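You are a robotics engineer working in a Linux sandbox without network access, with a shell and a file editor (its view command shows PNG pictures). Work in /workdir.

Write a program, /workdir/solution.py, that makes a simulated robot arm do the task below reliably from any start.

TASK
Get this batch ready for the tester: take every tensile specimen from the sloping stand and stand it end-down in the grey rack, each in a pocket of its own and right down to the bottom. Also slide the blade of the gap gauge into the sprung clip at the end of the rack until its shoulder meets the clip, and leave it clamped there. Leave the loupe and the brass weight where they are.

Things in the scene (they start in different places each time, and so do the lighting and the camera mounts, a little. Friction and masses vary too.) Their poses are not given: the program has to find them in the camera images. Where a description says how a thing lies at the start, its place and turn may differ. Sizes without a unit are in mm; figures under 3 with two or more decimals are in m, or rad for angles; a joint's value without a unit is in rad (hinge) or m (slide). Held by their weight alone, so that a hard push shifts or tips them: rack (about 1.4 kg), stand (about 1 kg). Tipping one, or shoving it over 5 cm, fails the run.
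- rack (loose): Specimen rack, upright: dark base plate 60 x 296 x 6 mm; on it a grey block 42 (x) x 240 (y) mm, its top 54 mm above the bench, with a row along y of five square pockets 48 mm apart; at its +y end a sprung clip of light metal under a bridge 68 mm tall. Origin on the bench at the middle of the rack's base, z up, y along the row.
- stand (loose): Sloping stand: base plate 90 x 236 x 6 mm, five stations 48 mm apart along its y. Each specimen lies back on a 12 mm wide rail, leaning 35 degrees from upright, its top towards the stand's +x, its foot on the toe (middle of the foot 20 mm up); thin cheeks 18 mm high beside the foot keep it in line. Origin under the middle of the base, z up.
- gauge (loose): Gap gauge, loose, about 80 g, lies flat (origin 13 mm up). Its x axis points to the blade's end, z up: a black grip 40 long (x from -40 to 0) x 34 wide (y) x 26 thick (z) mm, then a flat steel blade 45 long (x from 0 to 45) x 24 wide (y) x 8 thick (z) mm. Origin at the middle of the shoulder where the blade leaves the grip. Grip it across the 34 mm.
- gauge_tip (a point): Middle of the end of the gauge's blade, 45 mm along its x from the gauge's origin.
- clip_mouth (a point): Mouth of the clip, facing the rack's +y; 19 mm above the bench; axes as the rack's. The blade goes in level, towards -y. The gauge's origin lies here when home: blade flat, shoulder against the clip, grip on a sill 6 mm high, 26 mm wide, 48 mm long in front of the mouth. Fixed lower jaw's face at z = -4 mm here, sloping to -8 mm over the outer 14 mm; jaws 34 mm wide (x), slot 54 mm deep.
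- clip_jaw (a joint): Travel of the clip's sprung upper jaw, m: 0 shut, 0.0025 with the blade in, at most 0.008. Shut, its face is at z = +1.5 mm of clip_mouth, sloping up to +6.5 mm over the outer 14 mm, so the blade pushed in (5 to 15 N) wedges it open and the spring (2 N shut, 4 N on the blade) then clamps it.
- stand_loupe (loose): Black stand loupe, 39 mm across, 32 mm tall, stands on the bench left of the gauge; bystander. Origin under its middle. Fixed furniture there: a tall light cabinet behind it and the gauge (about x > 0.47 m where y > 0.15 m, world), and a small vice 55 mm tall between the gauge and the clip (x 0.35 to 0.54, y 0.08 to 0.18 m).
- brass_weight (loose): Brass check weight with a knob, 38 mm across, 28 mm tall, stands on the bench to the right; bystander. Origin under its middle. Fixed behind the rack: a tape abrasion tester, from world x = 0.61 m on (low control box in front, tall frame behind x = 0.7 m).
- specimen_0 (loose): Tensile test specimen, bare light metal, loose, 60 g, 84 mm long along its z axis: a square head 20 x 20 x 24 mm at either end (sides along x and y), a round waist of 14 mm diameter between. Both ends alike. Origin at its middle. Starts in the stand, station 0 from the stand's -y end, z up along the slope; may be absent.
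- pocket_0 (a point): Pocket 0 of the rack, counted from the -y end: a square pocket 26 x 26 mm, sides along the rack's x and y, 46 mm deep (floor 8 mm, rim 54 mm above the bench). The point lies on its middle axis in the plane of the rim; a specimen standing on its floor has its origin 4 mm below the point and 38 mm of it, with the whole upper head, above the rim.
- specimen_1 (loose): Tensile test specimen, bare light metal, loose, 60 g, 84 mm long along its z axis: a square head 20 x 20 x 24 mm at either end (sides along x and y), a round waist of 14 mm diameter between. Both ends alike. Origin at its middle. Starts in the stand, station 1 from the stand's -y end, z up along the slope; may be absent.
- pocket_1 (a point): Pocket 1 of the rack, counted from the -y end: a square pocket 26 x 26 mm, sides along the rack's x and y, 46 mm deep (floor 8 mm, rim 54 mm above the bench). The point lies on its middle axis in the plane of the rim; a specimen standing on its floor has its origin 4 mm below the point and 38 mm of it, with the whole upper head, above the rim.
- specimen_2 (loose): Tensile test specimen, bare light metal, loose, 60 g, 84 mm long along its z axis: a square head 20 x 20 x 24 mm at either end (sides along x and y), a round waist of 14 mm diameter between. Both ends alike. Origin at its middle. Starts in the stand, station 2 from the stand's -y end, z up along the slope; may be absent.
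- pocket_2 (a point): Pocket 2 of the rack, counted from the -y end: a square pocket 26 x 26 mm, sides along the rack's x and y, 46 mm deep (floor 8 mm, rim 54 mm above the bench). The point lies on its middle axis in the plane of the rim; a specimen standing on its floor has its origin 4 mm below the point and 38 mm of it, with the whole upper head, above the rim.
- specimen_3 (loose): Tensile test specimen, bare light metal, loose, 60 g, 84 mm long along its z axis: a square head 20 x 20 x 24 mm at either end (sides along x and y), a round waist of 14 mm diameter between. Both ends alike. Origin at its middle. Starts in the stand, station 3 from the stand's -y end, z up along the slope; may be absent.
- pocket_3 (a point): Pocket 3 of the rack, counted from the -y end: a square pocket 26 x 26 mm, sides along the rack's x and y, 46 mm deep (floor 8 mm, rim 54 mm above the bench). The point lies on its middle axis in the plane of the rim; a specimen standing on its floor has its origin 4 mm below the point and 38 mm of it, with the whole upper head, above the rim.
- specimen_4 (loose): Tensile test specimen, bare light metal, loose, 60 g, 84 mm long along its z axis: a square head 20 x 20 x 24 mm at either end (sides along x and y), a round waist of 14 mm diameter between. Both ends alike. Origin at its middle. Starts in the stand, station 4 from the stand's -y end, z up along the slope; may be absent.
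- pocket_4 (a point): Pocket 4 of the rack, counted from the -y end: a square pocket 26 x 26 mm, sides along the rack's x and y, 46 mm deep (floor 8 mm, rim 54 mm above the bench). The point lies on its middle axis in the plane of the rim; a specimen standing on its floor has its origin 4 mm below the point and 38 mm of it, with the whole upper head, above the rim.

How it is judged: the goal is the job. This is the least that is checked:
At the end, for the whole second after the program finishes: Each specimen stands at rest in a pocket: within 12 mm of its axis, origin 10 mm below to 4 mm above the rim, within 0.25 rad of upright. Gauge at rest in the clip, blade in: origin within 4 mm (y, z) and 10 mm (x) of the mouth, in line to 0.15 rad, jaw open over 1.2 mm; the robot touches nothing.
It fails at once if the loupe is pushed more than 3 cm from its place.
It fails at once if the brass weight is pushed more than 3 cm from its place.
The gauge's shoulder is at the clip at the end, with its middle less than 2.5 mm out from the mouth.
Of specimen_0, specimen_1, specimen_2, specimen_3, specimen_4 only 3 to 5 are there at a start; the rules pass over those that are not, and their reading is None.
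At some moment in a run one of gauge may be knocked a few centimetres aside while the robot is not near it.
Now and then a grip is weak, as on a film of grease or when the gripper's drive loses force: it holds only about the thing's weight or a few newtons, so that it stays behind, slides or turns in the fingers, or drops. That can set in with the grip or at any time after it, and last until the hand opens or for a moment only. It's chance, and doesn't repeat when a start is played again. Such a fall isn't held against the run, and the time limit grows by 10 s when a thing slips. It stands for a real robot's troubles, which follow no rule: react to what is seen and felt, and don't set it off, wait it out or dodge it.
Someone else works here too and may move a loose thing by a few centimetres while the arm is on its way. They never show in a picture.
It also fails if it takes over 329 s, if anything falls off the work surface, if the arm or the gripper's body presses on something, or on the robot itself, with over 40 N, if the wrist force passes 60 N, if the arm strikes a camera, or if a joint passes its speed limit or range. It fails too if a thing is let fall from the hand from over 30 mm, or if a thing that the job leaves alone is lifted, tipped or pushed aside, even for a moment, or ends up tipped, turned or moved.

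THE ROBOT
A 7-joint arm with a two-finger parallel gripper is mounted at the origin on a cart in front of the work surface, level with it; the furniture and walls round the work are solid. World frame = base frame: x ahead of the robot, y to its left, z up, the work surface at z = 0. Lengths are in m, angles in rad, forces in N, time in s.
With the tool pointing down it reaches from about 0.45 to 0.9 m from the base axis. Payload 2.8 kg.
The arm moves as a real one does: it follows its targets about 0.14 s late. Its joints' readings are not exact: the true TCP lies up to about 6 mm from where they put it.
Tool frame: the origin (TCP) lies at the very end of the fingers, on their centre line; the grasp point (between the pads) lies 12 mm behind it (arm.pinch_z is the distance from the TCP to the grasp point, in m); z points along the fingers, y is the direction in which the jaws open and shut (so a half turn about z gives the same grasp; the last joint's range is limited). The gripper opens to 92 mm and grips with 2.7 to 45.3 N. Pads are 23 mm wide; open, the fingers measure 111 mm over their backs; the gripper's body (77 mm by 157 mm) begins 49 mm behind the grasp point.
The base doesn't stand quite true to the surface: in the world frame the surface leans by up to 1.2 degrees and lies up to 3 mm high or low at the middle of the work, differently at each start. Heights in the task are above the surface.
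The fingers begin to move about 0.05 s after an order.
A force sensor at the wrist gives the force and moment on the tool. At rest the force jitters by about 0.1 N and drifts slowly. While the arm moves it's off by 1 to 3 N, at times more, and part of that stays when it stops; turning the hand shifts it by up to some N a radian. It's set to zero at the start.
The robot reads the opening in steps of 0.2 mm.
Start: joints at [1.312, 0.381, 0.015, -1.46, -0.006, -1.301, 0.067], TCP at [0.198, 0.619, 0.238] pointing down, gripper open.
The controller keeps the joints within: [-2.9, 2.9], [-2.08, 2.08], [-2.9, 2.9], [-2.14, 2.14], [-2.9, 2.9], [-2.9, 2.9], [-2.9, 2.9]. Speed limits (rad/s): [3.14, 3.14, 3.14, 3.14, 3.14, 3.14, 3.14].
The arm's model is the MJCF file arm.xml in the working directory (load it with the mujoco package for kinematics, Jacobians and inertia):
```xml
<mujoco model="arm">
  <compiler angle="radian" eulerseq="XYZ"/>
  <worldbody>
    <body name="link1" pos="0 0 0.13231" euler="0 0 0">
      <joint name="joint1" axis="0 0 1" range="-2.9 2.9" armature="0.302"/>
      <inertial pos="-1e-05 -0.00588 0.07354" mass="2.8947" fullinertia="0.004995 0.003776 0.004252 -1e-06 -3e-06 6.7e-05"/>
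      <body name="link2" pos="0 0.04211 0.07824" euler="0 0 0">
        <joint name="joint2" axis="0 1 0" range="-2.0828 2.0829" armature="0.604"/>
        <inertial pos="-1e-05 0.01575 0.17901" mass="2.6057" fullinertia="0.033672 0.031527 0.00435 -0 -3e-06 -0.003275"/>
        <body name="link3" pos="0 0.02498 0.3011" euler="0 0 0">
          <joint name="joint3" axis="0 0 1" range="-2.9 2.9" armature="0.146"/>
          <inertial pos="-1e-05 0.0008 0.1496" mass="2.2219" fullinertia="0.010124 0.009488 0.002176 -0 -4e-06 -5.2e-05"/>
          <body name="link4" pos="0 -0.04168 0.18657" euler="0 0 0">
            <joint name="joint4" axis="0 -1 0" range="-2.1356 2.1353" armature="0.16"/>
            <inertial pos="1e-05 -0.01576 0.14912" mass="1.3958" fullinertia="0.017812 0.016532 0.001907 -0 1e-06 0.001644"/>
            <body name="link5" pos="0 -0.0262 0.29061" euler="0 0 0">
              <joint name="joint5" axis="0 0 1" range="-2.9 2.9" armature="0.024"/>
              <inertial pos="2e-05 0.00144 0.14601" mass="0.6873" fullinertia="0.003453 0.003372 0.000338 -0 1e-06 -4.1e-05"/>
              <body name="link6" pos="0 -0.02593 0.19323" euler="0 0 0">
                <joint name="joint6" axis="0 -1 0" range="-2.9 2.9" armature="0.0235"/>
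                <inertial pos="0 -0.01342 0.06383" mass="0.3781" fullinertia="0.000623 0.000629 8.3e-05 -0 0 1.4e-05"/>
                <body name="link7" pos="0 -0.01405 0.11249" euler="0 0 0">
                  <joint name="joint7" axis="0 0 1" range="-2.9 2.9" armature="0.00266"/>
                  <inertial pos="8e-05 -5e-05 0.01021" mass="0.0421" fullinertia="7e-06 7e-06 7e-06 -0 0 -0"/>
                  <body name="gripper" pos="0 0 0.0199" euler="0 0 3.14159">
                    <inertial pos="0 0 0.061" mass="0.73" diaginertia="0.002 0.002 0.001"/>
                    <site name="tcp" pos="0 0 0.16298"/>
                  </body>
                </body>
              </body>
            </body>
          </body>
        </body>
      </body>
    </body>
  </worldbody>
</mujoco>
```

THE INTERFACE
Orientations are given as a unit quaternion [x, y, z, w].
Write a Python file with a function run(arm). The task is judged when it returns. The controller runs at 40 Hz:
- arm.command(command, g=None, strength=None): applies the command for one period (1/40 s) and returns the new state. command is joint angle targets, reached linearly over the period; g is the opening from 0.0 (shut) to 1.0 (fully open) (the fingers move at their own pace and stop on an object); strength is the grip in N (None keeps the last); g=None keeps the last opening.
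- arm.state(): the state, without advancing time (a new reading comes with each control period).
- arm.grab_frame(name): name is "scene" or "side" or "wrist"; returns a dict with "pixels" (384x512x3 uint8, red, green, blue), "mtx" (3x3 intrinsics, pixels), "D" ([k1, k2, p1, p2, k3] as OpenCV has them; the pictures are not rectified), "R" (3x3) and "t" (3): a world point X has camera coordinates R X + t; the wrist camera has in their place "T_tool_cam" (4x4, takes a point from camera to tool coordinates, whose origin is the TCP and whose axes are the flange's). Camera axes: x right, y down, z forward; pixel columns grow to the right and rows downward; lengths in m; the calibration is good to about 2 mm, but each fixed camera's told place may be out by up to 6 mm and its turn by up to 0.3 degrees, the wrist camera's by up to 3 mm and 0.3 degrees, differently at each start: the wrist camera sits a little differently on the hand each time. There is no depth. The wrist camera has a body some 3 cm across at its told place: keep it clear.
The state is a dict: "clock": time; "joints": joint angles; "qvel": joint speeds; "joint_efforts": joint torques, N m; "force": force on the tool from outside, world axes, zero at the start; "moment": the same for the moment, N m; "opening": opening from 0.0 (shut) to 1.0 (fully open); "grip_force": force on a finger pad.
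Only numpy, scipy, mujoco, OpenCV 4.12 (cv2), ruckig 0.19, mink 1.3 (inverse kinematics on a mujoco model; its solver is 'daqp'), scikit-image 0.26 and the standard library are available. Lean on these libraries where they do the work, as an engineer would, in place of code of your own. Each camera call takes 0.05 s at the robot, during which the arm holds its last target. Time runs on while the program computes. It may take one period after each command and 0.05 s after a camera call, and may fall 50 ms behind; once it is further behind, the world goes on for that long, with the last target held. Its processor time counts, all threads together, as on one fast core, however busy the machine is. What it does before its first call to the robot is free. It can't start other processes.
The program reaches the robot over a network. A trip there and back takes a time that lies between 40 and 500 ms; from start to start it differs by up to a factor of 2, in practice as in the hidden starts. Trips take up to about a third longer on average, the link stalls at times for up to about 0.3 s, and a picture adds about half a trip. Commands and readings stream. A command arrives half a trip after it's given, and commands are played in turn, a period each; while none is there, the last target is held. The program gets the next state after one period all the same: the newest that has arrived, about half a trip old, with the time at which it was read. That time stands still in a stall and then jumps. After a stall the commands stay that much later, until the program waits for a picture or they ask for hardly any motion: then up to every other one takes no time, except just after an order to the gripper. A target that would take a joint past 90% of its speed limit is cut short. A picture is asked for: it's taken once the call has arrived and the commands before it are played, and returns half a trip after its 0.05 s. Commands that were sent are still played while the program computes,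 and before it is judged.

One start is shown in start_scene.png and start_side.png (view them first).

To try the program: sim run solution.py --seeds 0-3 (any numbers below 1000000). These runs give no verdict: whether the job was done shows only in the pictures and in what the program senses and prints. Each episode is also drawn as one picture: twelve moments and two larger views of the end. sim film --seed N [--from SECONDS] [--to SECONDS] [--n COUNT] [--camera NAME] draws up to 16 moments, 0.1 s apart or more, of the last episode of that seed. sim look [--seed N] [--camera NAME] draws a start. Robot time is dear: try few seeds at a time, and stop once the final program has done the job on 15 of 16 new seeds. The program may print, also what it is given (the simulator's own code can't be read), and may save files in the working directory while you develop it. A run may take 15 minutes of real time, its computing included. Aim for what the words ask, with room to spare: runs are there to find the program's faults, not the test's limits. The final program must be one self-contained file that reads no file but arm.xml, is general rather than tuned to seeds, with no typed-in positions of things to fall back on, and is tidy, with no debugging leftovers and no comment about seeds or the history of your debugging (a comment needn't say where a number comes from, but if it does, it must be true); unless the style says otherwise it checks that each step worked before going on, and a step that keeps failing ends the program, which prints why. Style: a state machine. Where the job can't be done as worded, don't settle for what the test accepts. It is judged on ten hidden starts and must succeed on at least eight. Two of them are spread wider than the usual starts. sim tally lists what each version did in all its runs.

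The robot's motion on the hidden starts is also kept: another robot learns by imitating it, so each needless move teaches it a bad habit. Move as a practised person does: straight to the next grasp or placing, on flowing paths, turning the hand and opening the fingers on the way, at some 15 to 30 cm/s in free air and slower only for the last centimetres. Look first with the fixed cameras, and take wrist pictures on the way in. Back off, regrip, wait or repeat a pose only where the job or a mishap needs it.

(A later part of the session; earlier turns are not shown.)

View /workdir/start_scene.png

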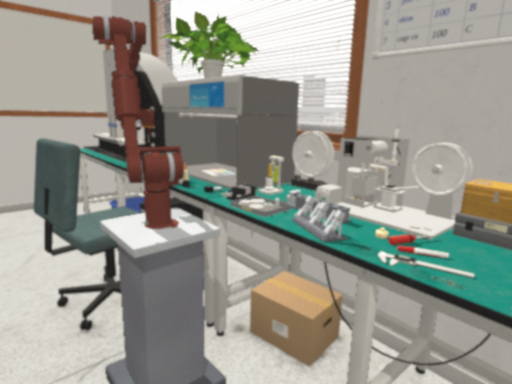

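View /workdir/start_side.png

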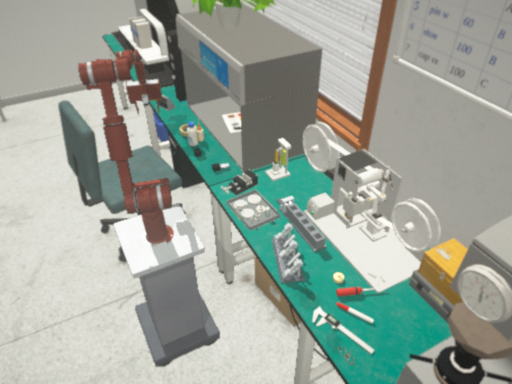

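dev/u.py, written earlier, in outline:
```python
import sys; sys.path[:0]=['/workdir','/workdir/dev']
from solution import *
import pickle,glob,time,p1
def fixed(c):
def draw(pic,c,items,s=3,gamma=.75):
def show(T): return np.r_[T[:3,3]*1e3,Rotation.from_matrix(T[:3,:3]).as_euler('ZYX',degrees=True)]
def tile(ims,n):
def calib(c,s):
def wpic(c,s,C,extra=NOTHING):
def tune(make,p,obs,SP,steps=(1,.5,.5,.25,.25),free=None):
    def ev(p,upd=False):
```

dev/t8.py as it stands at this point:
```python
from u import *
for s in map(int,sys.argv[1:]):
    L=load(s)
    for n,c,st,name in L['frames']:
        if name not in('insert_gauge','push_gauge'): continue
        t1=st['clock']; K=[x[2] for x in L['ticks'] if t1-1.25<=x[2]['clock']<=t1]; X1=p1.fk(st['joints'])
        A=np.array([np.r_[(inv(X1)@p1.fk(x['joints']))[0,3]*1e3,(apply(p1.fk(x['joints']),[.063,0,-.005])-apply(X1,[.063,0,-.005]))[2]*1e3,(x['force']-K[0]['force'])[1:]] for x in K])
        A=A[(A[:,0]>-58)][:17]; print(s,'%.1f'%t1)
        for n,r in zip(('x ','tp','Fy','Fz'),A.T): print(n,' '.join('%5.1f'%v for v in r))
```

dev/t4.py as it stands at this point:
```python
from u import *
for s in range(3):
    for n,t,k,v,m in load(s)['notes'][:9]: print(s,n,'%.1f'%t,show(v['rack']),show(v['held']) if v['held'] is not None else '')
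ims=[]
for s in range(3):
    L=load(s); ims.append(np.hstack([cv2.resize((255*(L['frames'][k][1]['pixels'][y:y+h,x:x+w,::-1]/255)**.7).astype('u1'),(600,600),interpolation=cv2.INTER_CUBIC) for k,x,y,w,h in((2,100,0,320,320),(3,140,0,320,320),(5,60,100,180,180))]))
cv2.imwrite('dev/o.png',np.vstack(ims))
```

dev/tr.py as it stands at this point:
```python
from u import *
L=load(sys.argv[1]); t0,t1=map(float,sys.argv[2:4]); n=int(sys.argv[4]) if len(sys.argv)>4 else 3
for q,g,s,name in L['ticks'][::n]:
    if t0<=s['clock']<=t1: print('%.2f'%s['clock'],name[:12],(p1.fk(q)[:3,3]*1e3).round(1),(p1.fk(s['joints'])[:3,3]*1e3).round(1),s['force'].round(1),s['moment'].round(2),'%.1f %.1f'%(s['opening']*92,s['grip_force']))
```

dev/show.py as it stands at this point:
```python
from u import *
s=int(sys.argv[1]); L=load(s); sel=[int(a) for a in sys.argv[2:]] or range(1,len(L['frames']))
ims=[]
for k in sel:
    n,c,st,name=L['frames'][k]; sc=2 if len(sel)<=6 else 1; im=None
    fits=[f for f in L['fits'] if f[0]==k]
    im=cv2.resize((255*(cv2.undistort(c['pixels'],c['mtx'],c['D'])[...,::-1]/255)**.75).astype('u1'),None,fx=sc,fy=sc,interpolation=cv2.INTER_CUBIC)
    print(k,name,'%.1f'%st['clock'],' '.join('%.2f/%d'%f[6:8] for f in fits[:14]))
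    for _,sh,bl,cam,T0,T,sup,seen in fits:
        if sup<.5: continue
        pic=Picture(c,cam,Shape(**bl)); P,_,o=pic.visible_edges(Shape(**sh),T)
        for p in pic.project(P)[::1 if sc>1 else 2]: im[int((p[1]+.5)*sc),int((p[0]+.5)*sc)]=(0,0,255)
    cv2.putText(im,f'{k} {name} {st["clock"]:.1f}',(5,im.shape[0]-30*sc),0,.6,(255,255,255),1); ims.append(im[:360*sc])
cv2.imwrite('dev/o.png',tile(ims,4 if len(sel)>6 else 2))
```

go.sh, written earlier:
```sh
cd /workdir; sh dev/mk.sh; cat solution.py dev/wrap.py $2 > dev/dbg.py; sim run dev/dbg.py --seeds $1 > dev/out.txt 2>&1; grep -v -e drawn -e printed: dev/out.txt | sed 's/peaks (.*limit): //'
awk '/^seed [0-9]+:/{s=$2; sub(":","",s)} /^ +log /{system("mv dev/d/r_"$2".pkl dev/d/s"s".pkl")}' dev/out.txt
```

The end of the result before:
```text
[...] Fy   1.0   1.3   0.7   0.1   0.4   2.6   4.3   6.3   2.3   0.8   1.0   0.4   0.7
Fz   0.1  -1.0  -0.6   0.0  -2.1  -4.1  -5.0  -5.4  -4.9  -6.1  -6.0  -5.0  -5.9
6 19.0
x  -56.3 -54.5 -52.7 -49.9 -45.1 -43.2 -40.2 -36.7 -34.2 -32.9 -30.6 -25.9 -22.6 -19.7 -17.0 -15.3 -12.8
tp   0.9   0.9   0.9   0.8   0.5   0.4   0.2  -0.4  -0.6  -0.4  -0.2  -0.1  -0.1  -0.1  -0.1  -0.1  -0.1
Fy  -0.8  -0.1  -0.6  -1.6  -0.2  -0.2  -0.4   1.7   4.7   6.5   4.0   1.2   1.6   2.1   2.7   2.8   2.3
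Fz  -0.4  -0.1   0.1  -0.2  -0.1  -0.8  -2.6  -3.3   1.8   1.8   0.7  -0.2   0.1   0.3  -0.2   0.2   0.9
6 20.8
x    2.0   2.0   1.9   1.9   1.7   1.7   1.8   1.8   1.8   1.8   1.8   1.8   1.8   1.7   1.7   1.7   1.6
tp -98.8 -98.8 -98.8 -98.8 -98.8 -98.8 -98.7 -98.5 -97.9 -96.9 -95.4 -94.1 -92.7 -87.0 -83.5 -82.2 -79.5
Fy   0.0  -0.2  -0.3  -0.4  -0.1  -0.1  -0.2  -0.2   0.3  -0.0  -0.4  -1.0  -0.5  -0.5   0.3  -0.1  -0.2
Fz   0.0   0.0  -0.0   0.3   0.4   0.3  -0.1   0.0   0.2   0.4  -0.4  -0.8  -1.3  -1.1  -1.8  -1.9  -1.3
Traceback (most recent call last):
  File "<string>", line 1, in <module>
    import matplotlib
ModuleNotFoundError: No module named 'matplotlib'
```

```bash
cd /workdir; cat > dev/t9.py <<'E'
from u import *
from scipy.signal import lfilter
def sim(legs):
    k=[np.array([38,80.,80])];t=[0]
    for o,g,tip,v in legs:
        p=np.array([o,g,tip]); t.append(t[-1]+np.linalg.norm((p-k[-1])[:2])/v/1e3 if v<1 else t[-1]+v-1); k.append(p)
    c=np.arange(-1,t[-1]+1.5,.025); P=np.stack([np.convolve(np.interp(c,t,x),SMOOTHING,'valid') for x in np.transpose(k)],1)
    a=np.exp(-.025/.11); P=lfilter([1-a],[1,-a],P-P[0],axis=0)+P[0]; v=-np.gradient(P[:,0])/.025; i=P[:,0].argmax()
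    print('T %.2f'%t[-1],'peak',v.max().round())
    for o in(52,48,45,42,38,34,31,25,15,5,0): print(o,[round(float(np.interp(-o,-P[i:,0],x[i:])),1) for x in(P[:,1],P[:,2],v)],end='; ')
    print()
sim([(62,14,12,.15),(60,2.3,0,.08),(42,2.3,0,.05),(42,2.3,2.3,1.25),(20,2.3,2.3,.3),(-3,.8,.8,.2)])
sim([(64,12,10,.17),(62,2.3,0,.08),(41,2.3,0,.05),(41,2.3,2.3,1.3),(20,2.3,2.3,.35),(-3,.8,.8,.25)])
E
python dev/t9.py
```

```text
T 1.42 peak 129.0
52 [3.7, 1.5, 40.7]; 48 [2.9, 0.7, 36.5]; 45 [2.5, 0.7, 26.7]; 42 [2.4, 1.1, 39.8]; 38 [2.3, 1.4, 74.1]; 34 [2.2, 1.6, 99.6]; 31 [2.1, 1.6, 112.7]; 25 [1.9, 1.6, 126.9]; 15 [1.6, 1.4, 118.1]; 5 [1.2, 1.1, 68.8]; 0 [0.9, 0.9, 27.5]; 
T 1.42 peak 129.0
52 [3.3, 1.1, 43.3]; 48 [2.7, 0.5, 39.8]; 45 [2.5, 0.4, 29.6]; 42 [2.4, 0.9, 23.1]; 38 [2.3, 1.4, 64.2]; 34 [2.2, 1.5, 94.4]; 31 [2.1, 1.6, 109.6]; 25 [1.9, 1.6, 126.7]; 15 [1.6, 1.4, 120.2]; 5 [1.2, 1.1, 70.0]; 0 [0.9, 0.9, 27.5];
```

```bash
cd /workdir; cat > dev/x1.py <<'E'
def insert_gauge(self):
    global SMOOTHING
    r=self.robot; S0=SMOOTHING
    at=lambda out,up,pitch=0: self.rack@HOME@mm(-out,0,up,pitch=pitch)@inv(self.held)
    def see(tag):
        y0=self.rack[1,3]; R=self.rack; p=r.look(); p.blockers+=GAUGE.at(r.tool@self.held); ok=self.track(p,'rack',RACK)
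        print(tag,ok,'slid %.1f'%((y0-self.rack[1,3])*1e3),'gauge',_show(inv(self.rack@HOME)@r.tool@self.held),'F',(r.force-f0).round(1),'t %.1f'%r.state['clock'])
        self.rack=shifted(R,np.r_[(self.rack@HOME-R@HOME)[:2,3],0])
    r.move((at(62,12,.05),BRISK),(at(60,2.1,.05),.08),(at(42,2.1,.05),SLOW))
    for k,e in enumerate((0,-1.2,1.2)):
        if k: r.move((at(56,2.1,.05),.08),(at(42,2.1,.05),SLOW))
        f0=r.force
        r.move((at(42,2.1+e),SLOW))
        SMOOTHING=windows.hann(13)[1:-1]/windows.hann(13).sum()
        r.move((at(20,2.1+e),.4),(at(-2.5,1+e),.4)); SMOOTHING=S0; r.wait(.15); see(f'stroke {e}')
    r.release(.044); r.move((shifted(r.target,.1*UP),.2)); r.look()
Job.insert_gauge=insert_gauge
E
sh dev/go.sh 3-6 dev/x1.py; python dev/t8.py 3 4 5 6 | grep -v '^tp' | cut -c1-110
```

```text
seed 3: ran (18.68 s, 0.54 s of it while the program computed)
  {'wrist_N': 7.07, 'joint_speed': 0.27}; upsets: ['rack was moved 25 mm at 6.7 s']
    stroke 0 True slid 49.1 gauge [-46.6, -0.2, 1.0, -0.4, 0.1, -0.0] F [-1.5  0.4  0.1] t 10.5
    stroke -1.2 True slid 15.5 gauge [-13.3, -1.2, -3.9, 0.3, 0.1, -0.2] F [ 0.1 -0.1 -5.5] t 12.8
    stroke 1.2 False slid 0.0 gauge [1.8, -0.2, 2.3, 0.1, -0.0, -0.0] F [1.  1.  0.4] t 15.6
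    log 1799219635.583
seed 4: ran (7.55 s, 0.47 s of it while the program computed)
  {'wrist_N': 1.74, 'joint_speed': 0.28}
    Stopped: gauge dropped
    log 1799219629.314
seed 5: ran (18.91 s, 0.65 s of it while the program computed)
  {'wrist_N': 7.23, 'joint_speed': 0.29}
    stroke 0 True slid 2.3 gauge [-0.1, -1.2, -2.7, -0.1, -0.3, -0.2] F [-1.3 -0.6 -4.2] t 10.1
    stroke -1.2 True slid 2.4 gauge [0.2, -1.0, -2.9, 0.0, -0.4, -0.1] F [-2.1  1.2  1.2] t 13.0
    stroke 1.2 True slid 8.6 gauge [-6.6, -2.3, -2.5, 1.0, -0.4, -0.2] F [-0.1  1.8 -6.1] t 15.9
    log 1799219637.888
seed 6: ran (19.31 s, 0.49 s of it while the program computed)
  {'wrist_N': 7.92, 'joint_speed': 0.28}
    stroke 0 True slid 1.8 gauge [0.3, -2.2, -2.6, -0.0, -0.4, -0.3] F [-0.3  0.6 -4.1] t 10.4
    stroke -1.2 True slid 1.7 gauge [0.5, -2.3, -2.8, 0.2, -0.4, -0.3] F [-2.1  1.6  2.9] t 13.4
    stroke 1.2 True slid 17.0 gauge [-14.0, -2.0, -1.8, 0.4, 0.1, -0.2] F [-0.6 -0.5 -6.3] t 16.3
    log 1799219636.645
4 run
3 10.5
x  -46.5 -46.5 -46.4 -46.3 -45.6 -45.5 -45.0 -44.6 -44.5 -44.5 -44.4 -44.4 -44.4 -44.4 -44.4 -44.3 -44.3
Fy   0.0   0.2   0.4   0.8  -0.5  -0.7  -0.7  -0.9  -0.1  -0.1  -0.4  -0.7  -0.6  -0.6  -1.1  -1.0  -1.1
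Fz   0.0   0.3   0.2   0.1  -0.4  -0.3  -0.0  -0.4  -0.4  -0.3  -0.2   0.1  -0.0  -0.2   0.2   0.1  -0.1
3 12.8
x  -45.5 -45.5 -45.5 -45.4 -45.1 -44.9 -44.7 -44.6 -44.5 -44.3 -44.2 -44.1 -44.0 -44.0 -43.9 -43.9 -43.9
Fy   0.0   0.1  -0.1   0.4   0.6   0.6   0.6   0.5   0.8   0.5   0.2  -0.0  -0.1  -0.1   0.1  -0.3  -0.1
Fz   0.0   0.1   0.1  -0.3  -0.5  -0.4  -0.9  -1.1  -1.2  -1.7  -1.7  -1.8  -1.2  -1.3  -1.5  -1.8  -1.7
3 15.6
x  -45.7 -45.7 -45.5 -45.2 -44.6 -44.1 -43.9 -43.6 -43.5 -43.5 -43.4 -43.3 -43.3 -43.3 -43.3 -43.2 -43.2
Fy   0.0   0.1   1.1   1.1  -0.1  -0.4  -0.4  -0.6  -0.6  -0.5  -0.6  -0.7  -0.6  -0.6  -0.9  -0.5  -1.2
Fz   0.0  -0.2  -0.1  -0.4  -1.4  -1.0  -1.1  -0.9  -0.7  -0.6  -0.6  -1.0  -0.8  -0.8  -0.6  -0.7  -0.6
3 17.3
x    0.4   0.4   0.4   0.3   0.3   0.2   0.3   0.3   0.3   0.3   0.2   0.2   0.2   0.1   0.1   0.1   0.1
Fy   0.0   0.0  -0.1   0.1  -0.1   0.0  -0.2  -0.2   0.0  -0.1  -0.3  -0.4  -0.6  -0.5  -0.5   0.1   0.3
Fz   0.0  -0.1   0.1   0.0   0.1   0.1   0.3   0.3   0.3   0.3  -0.5  -0.7   0.0  -0.1  -0.5  -0.4  -0.7
5 10.1
x  -44.4 -44.4 -44.4 -44.2 -44.0 -43.6 -43.3 -43.1 -42.9 -42.9 -43.0 -43.3 -43.5 -43.6 -43.7 -43.8 -43.9
Fy   0.0   0.1   0.1   0.2  -0.0   0.2   0.0  -0.2   0.0  -0.1  -0.0   0.1   1.2   1.0   0.6   0.5   0.7
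Fz   0.0   0.0  -0.2   0.1  -0.2   0.3   0.0   0.1  -0.2  -0.5  -0.6  -0.3  -0.2  -0.6  -0.5  -0.9  -1.2
5 13.0
x  -45.7 -45.7 -45.7 -45.7 -45.2 -44.8 -44.4 -44.2 -43.9 -43.8 -43.9 -44.1 -44.6 -44.9 -44.9 -44.9 -45.1
Fy   0.0  -0.1   0.4   0.5  -0.4  -0.4  -0.4  -0.1   0.2   0.2   0.4   0.6   1.2   1.4   0.7   0.8   0.6
Fz   0.0   0.0   0.2   0.2   0.2   0.3   0.4   0.3  -0.2  -1.0  -0.6  -1.1  -1.7  -1.1  -1.6  -1.5  -1.4
5 15.9
x  -45.1 -44.9 -44.8 -44.8 -44.7 -44.5 -43.9 -43.5 -43.2 -43.0 -42.9 -43.0 -43.4 -43.9 -44.0 -44.0 -44.0
Fy   0.0   0.1  -0.2  -0.2  -0.1  -0.1  -0.6  -0.4  -0.3  -0.4   0.2   0.2   0.8   2.2   1.5   1.1   0.8
Fz   0.0   0.1   0.2   0.1  -0.1   0.2   0.1   0.2  -0.2  -0.3  -1.5  -2.1  -2.2  -2.5  -2.6  -3.2  -3.2
5 17.6
x    0.8   0.8   0.8   0.9   0.9   0.9   0.9   0.9   0.9   0.8   0.8   0.8   0.8   0.7   0.7   0.7   0.7
Fy   0.0   0.2   0.5  -0.1   0.1   0.3   0.1   0.3   0.2   0.3   0.5   0.6   0.2   0.2  -0.3  -0.1   0.5
Fz   0.0  -0.1  -0.6  -0.1  -0.5  -0.6  -0.1  -0.2  -0.4  -1.0  -2.3  -2.1  -1.4  -0.8  -1.1  -0.9  -0.8
6 10.4
x  -43.0 -43.1 -43.3 -43.4 -43.4 -43.3 -43.2 -42.8 -42.8 -43.0 -43.2 -43.3 -43.6 -43.9 -44.4 -44.6 -45.2
Fy   0.0  -0.3  -0.2  -0.1  -0.0  -0.2  -0.1  -0.4  -0.5   0.0   0.3   0.1  -0.2  -0.3  -0.1   0.1  -0.1
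Fz   0.0  -0.3  -0.5  -0.4  -0.3   0.1  -0.3  -0.5  -1.2  -1.2  -1.1  -1.1  -1.4  -1.2  -0.7  -0.7  -0.5
6 13.4
x  -44.5 -44.2 -43.9 -43.6 -43.4 -43.4 -43.4 -43.4 -43.4 -43.4 -43.1 -43.4 -44.0 -45.1 -46.1 -46.1 -45.6
Fy   0.0   0.3   0.3   0.5   0.4   0.4   0.4   0.4   0.4   0.4   0.4   0.2   0.3   0.2   2.5   1.4   0.2
Fz   0.0  -0.2  -0.2  -0.1  -0.2  -0.2  -0.2  -0.2  -0.2  -0.2  -2.5  -2.2  -2.0  -0.9   0.1  -0.1  -0.5
6 16.3
x  -47.2 -47.5 -47.4 -46.9 -46.6 -46.3 -46.0 -45.7 -45.5 -45.1 -44.6 -43.8 -43.4 -43.1 -42.9 -43.1 -43.4
Fy   0.0   0.3   0.8   0.1   0.1   0.1   0.2   0.4   0.3  -0.4  -0.2   0.2   0.8   1.1   0.8   0.3   0.2
Fz   0.0  -0.0   0.0  -0.3  -0.4  -0.3  -0.1  -0.4  -0.4  -0.2  -0.3  -0.1  -0.2  -1.7  -2.9  -3.0  -3.3
6 17.9
x    0.5   0.3   0.1   0.3   0.4   0.5   0.5   0.5   0.5   0.5   0.4   0.4   0.4   0.4   0.4   0.4   0.4
Fy   0.0   0.1   0.7  -0.0   0.4   0.3   0.3   0.6   0.4   0.4   0.0  -0.1  -0.8  -1.0  -0.9  -0.9  -0.9
Fz   0.0  -0.4  -0.4  -0.4  -0.4  -0.2   0.2  -0.0   0.0   0.0   0.2  -0.7  -1.3  -1.3  -1.0  -1.0  -1.0
```

```bash
cd /workdir; cat > dev/t4.py <<'E'
from u import *
for s in (3,5,6):
    L=load(s)
    for n,t,k,v,m in L['notes'][1:4]: print(s,n,'%.1f'%t,show(v['rack']),show(v['gauge']),show(v['held']) if v['held'] is not None else '')
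    print(show(m)); print([(f[0],round(f[6],2),show(f[5]@HOME)[2].round(1)) for f in L['fits'] if f[0]>=2])
E
python dev/t4.py; python dev/tr.py 4 4.3 7.6 4; python dev/show.py 3 1 2 3 4; ls -t pics | head -4; sim film --seed 4 --from 4.8 --to 7.5 --n 12 --camera wrist
```

View /workdir/dev/o.png

```text
3 approach_gauge 0.0 [ 551.58 -234.51    0.      0.45   -0.      0.  ] [412.39 329.44  12.28 -13.53  -0.02   0.02] 
3 grasp_gauge 3.0 [ 551.58 -234.51    0.      0.45   -0.      0.  ] [412.39 329.44  12.28 -13.53  -0.02   0.02] [  18.    0.   -5.    0.    0. -180.]
3 carry_gauge 4.7 [ 541.52 -207.78    1.11    0.29   -1.21    0.32] [412.39 329.44  12.28 -13.53  -0.02   0.02] [ 18.46   0.38  -5.37   0.07  -0.26 179.98]
[  66.95  -20.37 -142.97   90.04    0.02  -15.05]
[(2, np.float64(0.75), np.float64(118.5)), (2, np.float64(0.27), np.float64(18.4)), (2, np.float64(0.85), np.float64(21.0)), (3, np.float64(0.83), np.float64(20.6)), (3, np.float64(0.23), np.float64(19.8)), (4, np.float64(0.72), np.float64(24.2)), (4, np.float64(0.73), np.float64(24.2)), (5, np.float64(0.43), np.float64(19.2)), (5, np.float64(0.49), np.float64(19.2))]
5 approach_gauge 0.0 [ 558.53 -193.39    0.     -2.43    0.      0.02] [385.19 262.69  17.89 -28.73  -0.09  -0.11] 
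5 grasp_gauge 3.0 [ 558.53 -193.39    0.     -2.43    0.      0.02] [385.19 262.69  17.89 -28.73  -0.09  -0.11] [  18.    0.   -5.    0.    0. -180.]
5 carry_gauge 4.7 [ 562.33 -199.67   -0.25   -2.31   -0.28    0.6 ] [385.19 262.69  17.89 -28.73  -0.09  -0.11] [  17.64   -0.03   -6.26   -0.15   -0.29 -179.97]
[  65.18  -20.94 -145.46   90.02   -0.01  -15.09]
[(2, np.float64(0.87), np.float64(119.5)), (2, np.float64(0.93), np.float64(20.4)), (2, np.float64(0.92), np.float64(20.4)), (3, np.float64(0.77), np.float64(23.4)), (3, np.float64(0.58), np.float64(20.9)), (4, np.float64(0.78), np.float64(23.3)), (4, np.float64(0.27), np.float64(21.1)), (5, np.float64(0.73), np.float64(25.1)), (5, np.float64(0.52), np.float64(20.7))]
6 approach_gauge 0.0 [ 565.09 -224.64    0.     -1.57    0.      0.02] [406.93 361.45  17.71 -12.45   0.07  -0.22] 
6 grasp_gauge 3.0 [ 565.09 -224.64    0.     -1.57    0.      0.02] [406.93 361.45  17.71 -12.45   0.07  -0.22] [  18.    0.   -5.    0.    0. -180.]
6 carry_gauge 4.7 [ 557.27 -234.52    2.96   -1.39    0.44    0.21] [406.93 361.45  17.71 -12.45   0.07  -0.22] [  18.55    0.28   -6.61    0.11    0.12 -179.99]
[  67.19  -21.21 -142.08   90.03    0.04  -15.04]
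[(2, np.float64(0.83), np.float64(119.8)), (2, np.float64(0.93), np.float64(22.5)), (2, np.float64(0.93), np.float64(22.5)), (3, np.float64(0.76), np.float64(25.3)), (3, np.float64(0.77), np.float64(25.3)), (4, np.float64(0.76), np.float64(24.8)), (4, np.float64(0.76), np.float64(24.7)), (5, np.float64(0.75), np.float64(26.5)), (5, np.float64(0.76), np.float64(26.4))]
4.38 grasp_gauge [403.3 396.2  11.1] [403.6 396.6  14.4] [ 1.3  5.3 -0. ] [ 0.14 -0.08 -0.06] 50.1 0.0
4.47 grasp_gauge [403.3 396.2  11.1] [403.5 396.4  12.7] [ 1.2  5.5 -0.2] [ 0.16 -0.07 -0.06] 50.1 0.0
4.59 grasp_gauge [403.3 396.2  11.1] [403.3 396.3  11.5] [ 1.5  5.6 -0.2] [ 0.15 -0.07 -0.07] 45.7 0.0
4.69 grasp_gauge [403.3 396.2  11.1] [403.3 396.3  11.3] [1.5 5.4 0.3] [ 0.15 -0.07 -0.06] 34.0 35.0
4.78 carry_gauge [403.3 396.2  11.1] [403.3 396.3  11.3] [1.4 5.3 0.4] [ 0.14 -0.06 -0.06] 34.0 35.0
4.88 carry_gauge [403.3 396.2  12. ] [403.3 396.4  11.3] [1.3 5.5 0.6] [ 0.15 -0.05 -0.05] 34.0 6.4
4.99 carry_gauge [403.3 396.1  16.9] [403.3 396.4  11.2] [1.5 5.5 0.4] [ 0.14 -0.07 -0.05] 34.2 3.6
5.08 carry_gauge [403.3 394.7  29.6] [403.3 396.4  11.2] [1.5 5.5 0.2] [ 0.14 -0.08 -0.05] 34.2 3.6
5.19 carry_gauge [403.3 391.   50. ] [403.3 396.4  11.2] [1.6 5.5 0.3] [ 0.13 -0.06 -0.06] 34.2 3.6
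5.29 carry_gauge [403.4 384.9  74.4] [403.3 396.4  11.2] [ 2.1  6.1 -0.3] [ 0.22 -0.13 -0.06] 34.2 3.6
5.38 carry_gauge [403.9 374.5  96.1] [402.  394.9  14. ] [ 0.9  5.7 -1.1] [ 0.18 -0.09 -0.06] 34.0 3.6
5.47 carry_gauge [405.7 357.1 109.6] [401.1 393.2  22.5] [ 0.5  4.9 -1.9] [ 0.16 -0.05 -0.05] 34.0 3.6
5.58 carry_gauge [408.4 333.1 115.5] [401.7 390.4  44.7] [2.  6.8 0.5] [ 0.15 -0.08 -0.06] 7.7 0.0
5.69 carry_gauge [411.2 309.3 118.2] [402.2 384.6  69.9] [2.1 5.  1. ] [ 0.17 -0.06 -0.07] 0.8 0.0
5.78 carry_gauge [413.1 293.4 119.9] [403.2 376.   90. ] [0.9 4.9 1.6] [ 0.17 -0.05 -0.05] 0.4 0.0
5.88 carry_gauge [413.8 287.3 120.5] [406.4 361.5 106.5] [0.3 5.  0.3] [ 0.18 -0.05 -0.05] 0.4 0.0
5.98 carry_gauge [413.9 286.5 120.6] [408.9 339.3 114.4] [ 1.8  4.4 -0.1] [ 0.16 -0.07 -0.06] 0.4 0.0
1 approach_gauge 3.0 0.84/402 0.98/188
2 carry_gauge 7.5 0.75/173 0.27/198 0.85/229
3 insert_gauge 10.5 0.83/133 0.23/193
4 insert_gauge 12.8 0.72/219 0.73/219
film_34_6.png
film_34_5.png
film_34_4.png
film_34_3.png
picture: /workdir/pics/part_0_4.png
```

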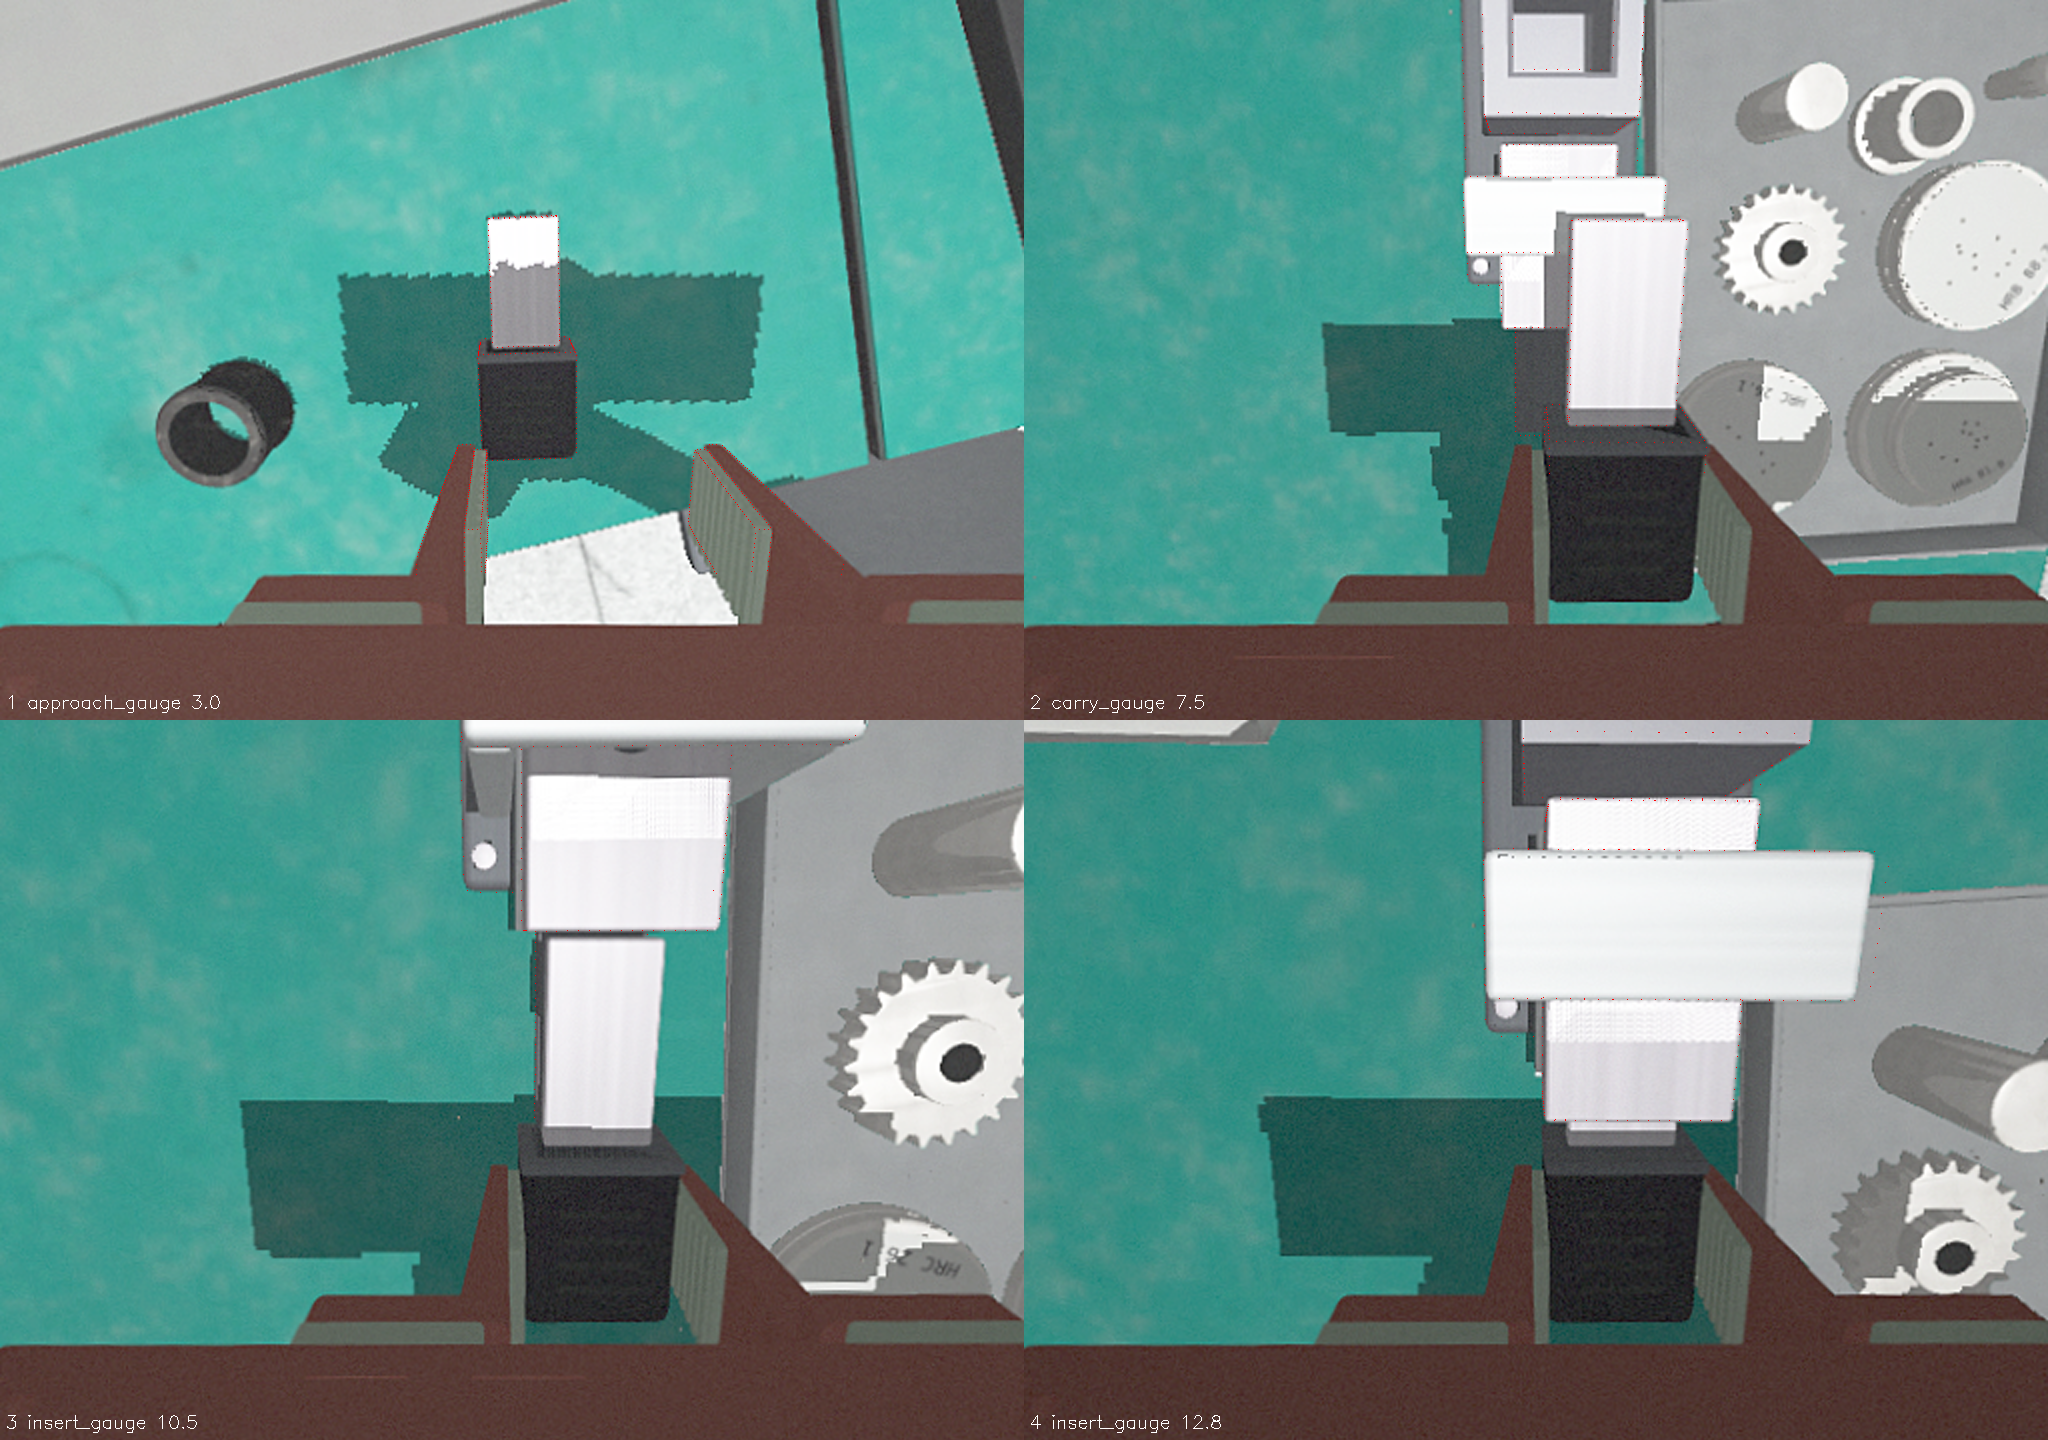

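```bash
cd /workdir; cat > dev/t10.py <<'E'
from u import *
class A:
    def state(s): return dict(joints=np.array([1.312,0.381,0.015,-1.46,-0.006,-1.301,0.067]))
r=Robot(A())
for tilt in(-.3,-.15,0,.15):
  for z in(.008,.1):
    print(tilt,z,min(R for R in np.arange(.3,.6,.005) if r.can_reach(pose((R*.8,R*.6,z),pitch=tilt)@DOWN)))
t=time.time(); r.can_reach(pose((.5,0,.1))@DOWN); print(time.time()-t)
L=load(3); n,c,st,_=L['frames'][1]; T=p1.fk(st['joints'])@L['notes'][1][4]
def bp(T,K,uv,z):
    d=np.c_[(np.array(uv,float)-K[:2,2])/K[0,0],np.ones(len(uv))]@T[:3,:3].T; return T[:3,3]+d*((z-T[2,3])/d[:,2])[:,None]
print(bp(T,c['mtx'],[(0,83),(283,0)],0)*1e3)
L=load(0); n,c,st,_=L['frames'][1]; T=p1.fk(st['joints'])@L['notes'][1][4]
print(bp(T,c['mtx'],[(265,0),(470,67),(510,62)],0.005)*1e3)
s,fr=pickle.load(open(sorted(glob.glob('dev/d/p0*'))[0],'rb')); ims=[]
B=[box((515,900),(210,800),(0,430)),box((350,540),(80,180),(0,55)),box((610,700),(-300,-170),(0,70)),box((700,900),(-560,80),(0,330))]
for n in('side','scene'):
    pic=fixed(fr[n]); ims.append(draw(pic,fr[n],[(b,np.eye(4)) for b in B],3,1)[:900,400:1400])
cv2.imwrite('dev/o.png',np.hstack(ims))
E
python dev/t10.py
```

View /workdir/dev/o.png

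```text
-0.3 0.008 0.46500000000000014
-0.3 0.1 0.4400000000000001
-0.15 0.008 0.4300000000000001
-0.15 0.1 0.4050000000000001
0 0.008 0.4000000000000001
0 0.1 0.39000000000000007
0.15 0.008 0.36500000000000005
0.15 0.1 0.35500000000000004
0.0010881423950195312
[[521.64 494.03   0.  ]
 [519.85 286.39   0.  ]]
[[516.62 363.43   5.  ]
 [517.26 215.18   5.  ]
 [528.03 190.19   5.  ]]
```

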